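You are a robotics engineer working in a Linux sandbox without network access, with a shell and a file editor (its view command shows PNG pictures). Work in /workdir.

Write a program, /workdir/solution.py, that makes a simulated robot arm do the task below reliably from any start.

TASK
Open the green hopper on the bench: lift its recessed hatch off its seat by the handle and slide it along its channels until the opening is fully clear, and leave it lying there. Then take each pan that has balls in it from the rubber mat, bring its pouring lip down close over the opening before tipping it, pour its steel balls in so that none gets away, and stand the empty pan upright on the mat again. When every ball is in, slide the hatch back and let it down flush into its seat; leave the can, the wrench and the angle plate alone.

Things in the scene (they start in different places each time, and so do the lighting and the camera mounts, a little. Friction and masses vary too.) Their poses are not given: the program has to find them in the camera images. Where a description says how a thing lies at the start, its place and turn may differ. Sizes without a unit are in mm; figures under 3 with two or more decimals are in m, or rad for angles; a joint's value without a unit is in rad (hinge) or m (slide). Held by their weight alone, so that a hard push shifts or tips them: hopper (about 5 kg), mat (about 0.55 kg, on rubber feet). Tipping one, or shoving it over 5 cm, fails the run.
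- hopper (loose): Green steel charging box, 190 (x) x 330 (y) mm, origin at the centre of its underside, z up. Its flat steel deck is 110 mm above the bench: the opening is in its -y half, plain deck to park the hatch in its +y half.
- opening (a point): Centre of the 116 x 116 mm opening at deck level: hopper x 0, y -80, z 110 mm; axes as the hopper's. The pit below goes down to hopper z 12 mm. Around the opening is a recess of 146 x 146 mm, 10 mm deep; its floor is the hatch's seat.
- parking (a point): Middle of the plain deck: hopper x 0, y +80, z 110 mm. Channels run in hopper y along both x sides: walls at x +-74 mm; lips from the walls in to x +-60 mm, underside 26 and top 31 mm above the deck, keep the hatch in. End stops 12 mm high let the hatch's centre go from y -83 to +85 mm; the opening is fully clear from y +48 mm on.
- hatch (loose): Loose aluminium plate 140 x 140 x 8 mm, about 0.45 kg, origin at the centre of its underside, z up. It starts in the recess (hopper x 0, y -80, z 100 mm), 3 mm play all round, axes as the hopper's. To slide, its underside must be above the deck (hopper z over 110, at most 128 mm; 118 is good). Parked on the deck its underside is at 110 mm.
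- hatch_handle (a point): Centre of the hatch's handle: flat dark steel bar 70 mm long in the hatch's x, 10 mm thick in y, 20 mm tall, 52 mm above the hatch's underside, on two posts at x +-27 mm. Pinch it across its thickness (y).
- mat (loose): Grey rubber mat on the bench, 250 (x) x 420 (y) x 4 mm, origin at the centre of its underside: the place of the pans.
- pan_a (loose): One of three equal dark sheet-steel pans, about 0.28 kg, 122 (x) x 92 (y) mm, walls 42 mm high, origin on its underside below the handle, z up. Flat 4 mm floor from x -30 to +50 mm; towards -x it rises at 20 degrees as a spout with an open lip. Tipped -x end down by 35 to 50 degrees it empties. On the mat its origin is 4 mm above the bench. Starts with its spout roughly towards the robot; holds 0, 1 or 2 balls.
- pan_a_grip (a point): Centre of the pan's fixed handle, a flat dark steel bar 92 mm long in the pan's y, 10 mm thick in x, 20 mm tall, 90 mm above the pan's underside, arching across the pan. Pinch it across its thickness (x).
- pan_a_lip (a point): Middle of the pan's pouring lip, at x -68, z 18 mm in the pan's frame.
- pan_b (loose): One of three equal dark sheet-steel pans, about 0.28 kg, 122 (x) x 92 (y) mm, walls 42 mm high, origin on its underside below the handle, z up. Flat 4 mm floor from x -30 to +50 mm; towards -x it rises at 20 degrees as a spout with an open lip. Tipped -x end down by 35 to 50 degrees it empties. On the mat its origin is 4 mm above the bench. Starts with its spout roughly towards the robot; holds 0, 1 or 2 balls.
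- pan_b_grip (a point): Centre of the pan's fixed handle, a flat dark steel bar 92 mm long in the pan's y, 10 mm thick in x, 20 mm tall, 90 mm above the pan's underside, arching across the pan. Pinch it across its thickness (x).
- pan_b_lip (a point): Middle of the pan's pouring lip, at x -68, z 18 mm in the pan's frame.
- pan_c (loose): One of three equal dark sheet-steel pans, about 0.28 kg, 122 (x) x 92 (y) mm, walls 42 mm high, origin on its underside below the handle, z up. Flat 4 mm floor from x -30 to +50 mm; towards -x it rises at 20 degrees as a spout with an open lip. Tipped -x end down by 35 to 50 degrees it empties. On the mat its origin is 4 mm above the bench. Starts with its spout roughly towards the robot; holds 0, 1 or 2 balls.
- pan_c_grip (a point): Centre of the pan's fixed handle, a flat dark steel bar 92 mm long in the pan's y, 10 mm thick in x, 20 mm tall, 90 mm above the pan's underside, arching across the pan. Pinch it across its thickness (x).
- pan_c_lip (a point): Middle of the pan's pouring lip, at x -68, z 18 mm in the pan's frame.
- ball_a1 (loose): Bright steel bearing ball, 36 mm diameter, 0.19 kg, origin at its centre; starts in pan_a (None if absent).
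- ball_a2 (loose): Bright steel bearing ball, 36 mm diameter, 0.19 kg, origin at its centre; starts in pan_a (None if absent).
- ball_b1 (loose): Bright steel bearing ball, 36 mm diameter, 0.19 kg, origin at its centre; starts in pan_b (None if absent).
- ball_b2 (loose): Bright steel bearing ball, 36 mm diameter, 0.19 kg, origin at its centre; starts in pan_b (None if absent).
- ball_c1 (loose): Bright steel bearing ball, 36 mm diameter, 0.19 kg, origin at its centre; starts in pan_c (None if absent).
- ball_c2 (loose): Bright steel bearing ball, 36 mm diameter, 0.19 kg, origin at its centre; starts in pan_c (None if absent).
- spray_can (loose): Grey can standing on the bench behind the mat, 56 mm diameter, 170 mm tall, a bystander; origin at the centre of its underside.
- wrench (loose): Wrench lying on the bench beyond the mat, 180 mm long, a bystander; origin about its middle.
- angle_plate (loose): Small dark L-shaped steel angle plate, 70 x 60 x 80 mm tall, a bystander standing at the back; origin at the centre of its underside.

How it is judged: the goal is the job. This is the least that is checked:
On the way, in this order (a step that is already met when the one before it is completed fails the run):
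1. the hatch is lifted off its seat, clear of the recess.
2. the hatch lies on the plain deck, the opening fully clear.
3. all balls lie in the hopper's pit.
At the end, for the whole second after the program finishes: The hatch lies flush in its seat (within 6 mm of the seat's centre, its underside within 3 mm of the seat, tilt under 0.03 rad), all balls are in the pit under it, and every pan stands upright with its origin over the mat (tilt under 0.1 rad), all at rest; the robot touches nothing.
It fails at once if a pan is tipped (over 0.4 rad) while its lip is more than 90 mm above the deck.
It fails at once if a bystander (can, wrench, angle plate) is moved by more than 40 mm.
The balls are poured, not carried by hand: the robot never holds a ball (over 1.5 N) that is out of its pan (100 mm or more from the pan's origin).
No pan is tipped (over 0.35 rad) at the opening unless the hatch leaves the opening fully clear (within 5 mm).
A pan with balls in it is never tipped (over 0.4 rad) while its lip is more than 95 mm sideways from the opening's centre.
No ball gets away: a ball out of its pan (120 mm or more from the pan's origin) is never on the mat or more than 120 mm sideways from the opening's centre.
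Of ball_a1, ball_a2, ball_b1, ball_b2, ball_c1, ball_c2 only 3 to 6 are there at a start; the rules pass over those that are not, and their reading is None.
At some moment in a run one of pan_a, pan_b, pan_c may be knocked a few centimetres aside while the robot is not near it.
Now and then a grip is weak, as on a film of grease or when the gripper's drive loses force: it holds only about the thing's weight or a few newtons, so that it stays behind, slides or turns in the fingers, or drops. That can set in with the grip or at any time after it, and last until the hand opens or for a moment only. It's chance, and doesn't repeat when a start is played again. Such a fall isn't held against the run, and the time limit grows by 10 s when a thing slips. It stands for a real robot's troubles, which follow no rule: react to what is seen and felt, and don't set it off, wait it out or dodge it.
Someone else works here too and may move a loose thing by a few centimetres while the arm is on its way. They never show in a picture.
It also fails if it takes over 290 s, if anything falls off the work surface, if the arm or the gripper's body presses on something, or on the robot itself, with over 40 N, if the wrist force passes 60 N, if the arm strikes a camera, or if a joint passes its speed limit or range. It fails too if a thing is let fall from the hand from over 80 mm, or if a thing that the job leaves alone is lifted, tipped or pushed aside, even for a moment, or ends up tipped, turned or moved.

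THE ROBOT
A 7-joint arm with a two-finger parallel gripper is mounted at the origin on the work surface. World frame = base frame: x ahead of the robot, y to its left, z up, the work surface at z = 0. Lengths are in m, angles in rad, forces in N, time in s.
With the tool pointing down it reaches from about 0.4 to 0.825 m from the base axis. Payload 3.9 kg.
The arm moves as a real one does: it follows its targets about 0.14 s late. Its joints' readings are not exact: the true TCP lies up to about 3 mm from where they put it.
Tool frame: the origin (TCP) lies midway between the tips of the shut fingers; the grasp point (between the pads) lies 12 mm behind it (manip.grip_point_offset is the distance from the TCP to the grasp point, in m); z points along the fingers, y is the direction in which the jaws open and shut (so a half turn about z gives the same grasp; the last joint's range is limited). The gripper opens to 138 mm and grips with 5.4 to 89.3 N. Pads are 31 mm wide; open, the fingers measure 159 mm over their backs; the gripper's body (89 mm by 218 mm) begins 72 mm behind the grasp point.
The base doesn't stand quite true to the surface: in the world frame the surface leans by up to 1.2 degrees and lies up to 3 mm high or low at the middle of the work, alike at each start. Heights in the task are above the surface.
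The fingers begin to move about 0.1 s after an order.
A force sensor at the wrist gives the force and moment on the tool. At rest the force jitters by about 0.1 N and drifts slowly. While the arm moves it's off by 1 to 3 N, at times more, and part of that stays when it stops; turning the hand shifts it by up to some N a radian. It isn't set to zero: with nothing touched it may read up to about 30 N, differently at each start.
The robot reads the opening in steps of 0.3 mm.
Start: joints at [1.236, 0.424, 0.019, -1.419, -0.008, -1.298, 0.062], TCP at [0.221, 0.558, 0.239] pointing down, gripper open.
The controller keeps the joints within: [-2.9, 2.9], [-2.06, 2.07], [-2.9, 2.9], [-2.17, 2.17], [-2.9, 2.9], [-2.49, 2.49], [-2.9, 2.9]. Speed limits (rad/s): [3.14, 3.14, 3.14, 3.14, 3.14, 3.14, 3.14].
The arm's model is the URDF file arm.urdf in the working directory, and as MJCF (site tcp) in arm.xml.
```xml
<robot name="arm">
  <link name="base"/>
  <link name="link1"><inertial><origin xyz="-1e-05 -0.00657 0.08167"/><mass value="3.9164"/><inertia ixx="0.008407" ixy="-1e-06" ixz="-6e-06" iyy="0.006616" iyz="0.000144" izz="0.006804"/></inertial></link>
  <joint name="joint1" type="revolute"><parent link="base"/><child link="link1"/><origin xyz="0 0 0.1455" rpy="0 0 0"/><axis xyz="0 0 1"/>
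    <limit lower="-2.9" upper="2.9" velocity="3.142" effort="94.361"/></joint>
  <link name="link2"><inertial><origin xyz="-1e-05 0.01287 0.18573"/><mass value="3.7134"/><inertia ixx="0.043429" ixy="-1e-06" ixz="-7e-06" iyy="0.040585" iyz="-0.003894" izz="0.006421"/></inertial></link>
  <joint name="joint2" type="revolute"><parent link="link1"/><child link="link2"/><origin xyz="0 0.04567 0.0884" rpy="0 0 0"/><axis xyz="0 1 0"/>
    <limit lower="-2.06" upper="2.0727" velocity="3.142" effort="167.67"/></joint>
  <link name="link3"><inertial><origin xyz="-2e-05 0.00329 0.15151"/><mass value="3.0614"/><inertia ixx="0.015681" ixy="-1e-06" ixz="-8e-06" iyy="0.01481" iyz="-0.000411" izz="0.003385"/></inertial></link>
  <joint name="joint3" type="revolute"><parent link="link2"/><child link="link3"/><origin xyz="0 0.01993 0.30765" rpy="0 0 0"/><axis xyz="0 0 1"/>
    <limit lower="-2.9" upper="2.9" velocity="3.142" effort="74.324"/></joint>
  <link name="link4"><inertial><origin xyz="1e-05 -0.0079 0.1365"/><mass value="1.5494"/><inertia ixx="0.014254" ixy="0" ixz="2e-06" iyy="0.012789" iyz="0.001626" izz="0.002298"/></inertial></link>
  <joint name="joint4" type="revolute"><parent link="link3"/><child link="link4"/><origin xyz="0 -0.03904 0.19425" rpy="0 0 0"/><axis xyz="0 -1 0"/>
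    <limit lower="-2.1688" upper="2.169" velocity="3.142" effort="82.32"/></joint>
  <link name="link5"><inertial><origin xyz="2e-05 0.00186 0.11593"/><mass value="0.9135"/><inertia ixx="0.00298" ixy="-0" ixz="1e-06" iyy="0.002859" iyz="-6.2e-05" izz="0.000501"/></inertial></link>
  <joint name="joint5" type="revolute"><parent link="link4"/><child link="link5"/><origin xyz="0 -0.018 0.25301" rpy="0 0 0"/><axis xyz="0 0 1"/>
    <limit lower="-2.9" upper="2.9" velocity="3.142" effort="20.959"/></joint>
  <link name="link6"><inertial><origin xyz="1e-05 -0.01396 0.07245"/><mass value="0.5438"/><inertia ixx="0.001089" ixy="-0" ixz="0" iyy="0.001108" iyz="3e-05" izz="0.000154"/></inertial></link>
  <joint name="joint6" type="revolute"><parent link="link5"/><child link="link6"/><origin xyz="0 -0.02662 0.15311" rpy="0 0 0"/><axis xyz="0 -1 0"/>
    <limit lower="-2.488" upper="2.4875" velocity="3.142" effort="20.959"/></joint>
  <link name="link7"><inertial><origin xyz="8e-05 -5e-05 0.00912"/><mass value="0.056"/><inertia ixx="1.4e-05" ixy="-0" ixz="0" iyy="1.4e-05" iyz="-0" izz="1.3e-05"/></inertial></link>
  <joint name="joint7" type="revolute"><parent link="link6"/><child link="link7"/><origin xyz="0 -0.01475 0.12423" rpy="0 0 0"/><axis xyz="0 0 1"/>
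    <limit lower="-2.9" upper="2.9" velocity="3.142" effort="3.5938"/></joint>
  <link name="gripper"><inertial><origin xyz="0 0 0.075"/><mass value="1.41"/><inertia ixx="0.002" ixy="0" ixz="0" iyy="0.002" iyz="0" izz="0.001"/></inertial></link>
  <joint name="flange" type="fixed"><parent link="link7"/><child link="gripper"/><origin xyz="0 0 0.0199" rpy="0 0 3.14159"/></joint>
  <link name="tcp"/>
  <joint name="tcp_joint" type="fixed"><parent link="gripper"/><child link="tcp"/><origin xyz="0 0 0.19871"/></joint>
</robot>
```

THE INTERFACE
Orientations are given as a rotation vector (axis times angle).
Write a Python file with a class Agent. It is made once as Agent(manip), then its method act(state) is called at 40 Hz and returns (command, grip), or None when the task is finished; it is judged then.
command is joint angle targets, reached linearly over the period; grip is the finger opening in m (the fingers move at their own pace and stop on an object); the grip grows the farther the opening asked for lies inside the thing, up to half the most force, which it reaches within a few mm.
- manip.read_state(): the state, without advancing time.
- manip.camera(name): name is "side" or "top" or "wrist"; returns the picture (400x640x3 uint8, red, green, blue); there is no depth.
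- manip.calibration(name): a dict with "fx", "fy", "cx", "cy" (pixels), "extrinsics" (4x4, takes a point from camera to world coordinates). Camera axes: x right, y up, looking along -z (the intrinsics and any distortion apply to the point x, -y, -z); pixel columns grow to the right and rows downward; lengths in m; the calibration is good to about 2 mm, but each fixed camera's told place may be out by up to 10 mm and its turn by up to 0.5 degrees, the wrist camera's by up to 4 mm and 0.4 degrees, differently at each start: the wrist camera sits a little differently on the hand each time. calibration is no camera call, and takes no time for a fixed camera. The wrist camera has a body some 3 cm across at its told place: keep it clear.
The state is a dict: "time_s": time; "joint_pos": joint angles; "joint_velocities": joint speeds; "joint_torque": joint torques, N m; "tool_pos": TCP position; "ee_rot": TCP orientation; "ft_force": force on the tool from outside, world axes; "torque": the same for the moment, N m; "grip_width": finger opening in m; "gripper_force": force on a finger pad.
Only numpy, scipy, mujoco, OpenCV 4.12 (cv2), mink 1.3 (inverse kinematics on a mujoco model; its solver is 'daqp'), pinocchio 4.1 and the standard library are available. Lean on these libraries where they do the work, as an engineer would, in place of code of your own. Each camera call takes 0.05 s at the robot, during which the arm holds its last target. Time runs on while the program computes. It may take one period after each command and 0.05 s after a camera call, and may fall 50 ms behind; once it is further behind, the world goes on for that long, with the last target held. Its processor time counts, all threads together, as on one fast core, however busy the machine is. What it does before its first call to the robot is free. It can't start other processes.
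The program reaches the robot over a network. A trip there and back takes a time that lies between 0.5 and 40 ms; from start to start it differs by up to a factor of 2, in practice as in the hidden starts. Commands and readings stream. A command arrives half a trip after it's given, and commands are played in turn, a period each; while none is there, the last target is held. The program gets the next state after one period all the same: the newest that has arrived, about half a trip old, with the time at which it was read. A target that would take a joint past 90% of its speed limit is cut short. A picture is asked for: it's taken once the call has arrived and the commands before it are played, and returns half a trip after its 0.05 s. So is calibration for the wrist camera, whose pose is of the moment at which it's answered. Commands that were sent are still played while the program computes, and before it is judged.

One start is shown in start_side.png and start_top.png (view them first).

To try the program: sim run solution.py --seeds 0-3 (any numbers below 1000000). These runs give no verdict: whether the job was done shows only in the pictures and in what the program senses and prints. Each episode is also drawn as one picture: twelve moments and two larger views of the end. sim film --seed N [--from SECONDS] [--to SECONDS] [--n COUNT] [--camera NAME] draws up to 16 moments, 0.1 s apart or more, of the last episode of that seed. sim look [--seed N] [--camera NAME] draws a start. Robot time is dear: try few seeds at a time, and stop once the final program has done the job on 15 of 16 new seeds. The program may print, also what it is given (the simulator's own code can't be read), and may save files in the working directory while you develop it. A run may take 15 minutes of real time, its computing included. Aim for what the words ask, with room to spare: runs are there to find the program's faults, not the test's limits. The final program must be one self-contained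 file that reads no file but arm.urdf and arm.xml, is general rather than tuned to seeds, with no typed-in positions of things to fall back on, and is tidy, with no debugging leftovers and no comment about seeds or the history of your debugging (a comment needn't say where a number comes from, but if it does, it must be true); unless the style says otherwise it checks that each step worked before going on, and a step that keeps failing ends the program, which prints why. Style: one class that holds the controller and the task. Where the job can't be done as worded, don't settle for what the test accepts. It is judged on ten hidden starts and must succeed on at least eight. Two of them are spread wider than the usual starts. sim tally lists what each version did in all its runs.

View /workdir/start_side.png

View /workdir/start_top.png

```bash
cd /workdir; ls -la; cat arm.xml; sim --help; sim run --help; sim look --help; sim film --help; nproc
```

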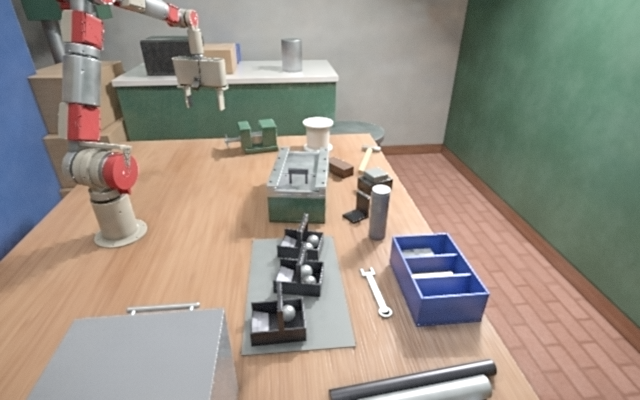

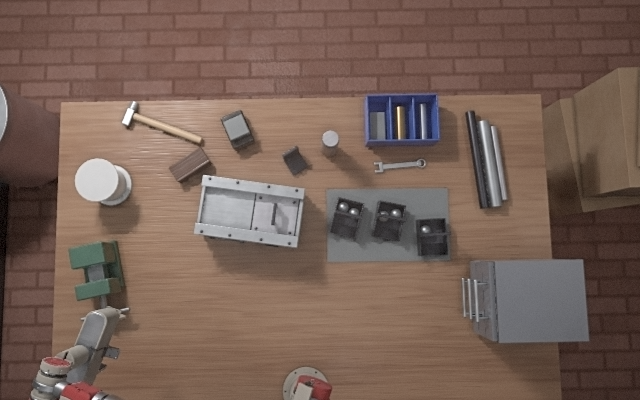

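```text
total 676
drwxr-xr-x  3 agent agent   4096 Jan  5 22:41 .
drwxr-xr-x 23 root  root    4096 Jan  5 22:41 ..
-rw-r--r--  1 agent agent   3475 Jan  1  1970 arm.urdf
-rw-r--r--  1 agent agent   2416 Jan  1  1970 arm.xml
drwxr-xr-x  2 agent agent   4096 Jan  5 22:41 pics
-rw-r--r--  1 agent agent 329636 Jan  1  1970 start_side.png
-rw-r--r--  1 agent agent 336258 Jan  1  1970 start_top.png
<mujoco model="arm">
  <compiler angle="radian" eulerseq="XYZ"/>
  <worldbody>
    <body name="link1" pos="0 0 0.1455" euler="0 0 0">
      <joint name="joint1" axis="0 0 1" range="-2.9 2.9" armature="0.532"/>
      <inertial pos="-1e-05 -0.00657 0.08167" mass="3.9164" fullinertia="0.008407 0.006616 0.006804 -1e-06 -6e-06 0.000144"/>
      <body name="link2" pos="0 0.04567 0.0884" euler="0 0 0">
        <joint name="joint2" axis="0 1 0" range="-2.06 2.0727" armature="0.952"/>
        <inertial pos="-1e-05 0.01287 0.18573" mass="3.7134" fullinertia="0.043429 0.040585 0.006421 -1e-06 -7e-06 -0.003894"/>
        <body name="link3" pos="0 0.01993 0.30765" euler="0 0 0">
          <joint name="joint3" axis="0 0 1" range="-2.9 2.9" armature="0.232"/>
          <inertial pos="-2e-05 0.00329 0.15151" mass="3.0614" fullinertia="0.015681 0.01481 0.003385 -1e-06 -8e-06 -0.000411"/>
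          <body name="link4" pos="0 -0.03904 0.19425" euler="0 0 0">
            <joint name="joint4" axis="0 -1 0" range="-2.1688 2.169" armature="0.246"/>
            <inertial pos="1e-05 -0.0079 0.1365" mass="1.5494" fullinertia="0.014254 0.012789 0.002298 0 2e-06 0.001626"/>
            <body name="link5" pos="0 -0.018 0.25301" euler="0 0 0">
              <joint name="joint5" axis="0 0 1" range="-2.9 2.9" armature="0.0391"/>
              <inertial pos="2e-05 0.00186 0.11593" mass="0.9135" fullinertia="0.00298 0.002859 0.000501 -0 1e-06 -6.2e-05"/>
              <body name="link6" pos="0 -0.02662 0.15311" euler="0 0 0">
                <joint name="joint6" axis="0 -1 0" range="-2.488 2.4875" armature="0.0385"/>
                <inertial pos="1e-05 -0.01396 0.07245" mass="0.5438" fullinertia="0.001089 0.001108 0.000154 -0 0 3e-05"/>
                <body name="link7" pos="0 -0.01475 0.12423" euler="0 0 0">
                  <joint name="joint7" axis="0 0 1" range="-2.9 2.9" armature="0.00528"/>
                  <inertial pos="8e-05 -5e-05 0.00912" mass="0.056" fullinertia="1.4e-05 1.4e-05 1.3e-05 -0 0 -0"/>
                  <body name="gripper" pos="0 0 0.0199" euler="0 0 3.14159">
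                    <inertial pos="0 0 0.075" mass="1.41" diaginertia="0.002 0.002 0.001"/>
                    <site name="tcp" pos="0 0 0.19871"/>
                  </body>
                </body>
              </body>
            </body>
          </body>
        </body>
      </body>
    </body>
  </worldbody>
</mujoco>usage: sim [-h] {run,look,film,tally} ...

positional arguments:
  {run,look,film,tally}

options:
  -h, --help            show this help message and exit
usage: sim run [-h] [--seeds SEEDS] [--film] program

positional arguments:
  program

options:
  -h, --help     show this help message and exit
  --seeds SEEDS
  --film
usage: sim look [-h] [--seed SEED] [--camera CAMERA]

options:
  -h, --help       show this help message and exit
  --seed SEED
  --camera CAMERA
usage: sim film [-h] [--seed SEED] [--from START] [--to STOP] [--n N]
                [--camera CAMERA]

options:
  -h, --help       show this help message and exit
  --seed SEED
  --from START
  --to STOP
  --n N
  --camera CAMERA
4
```

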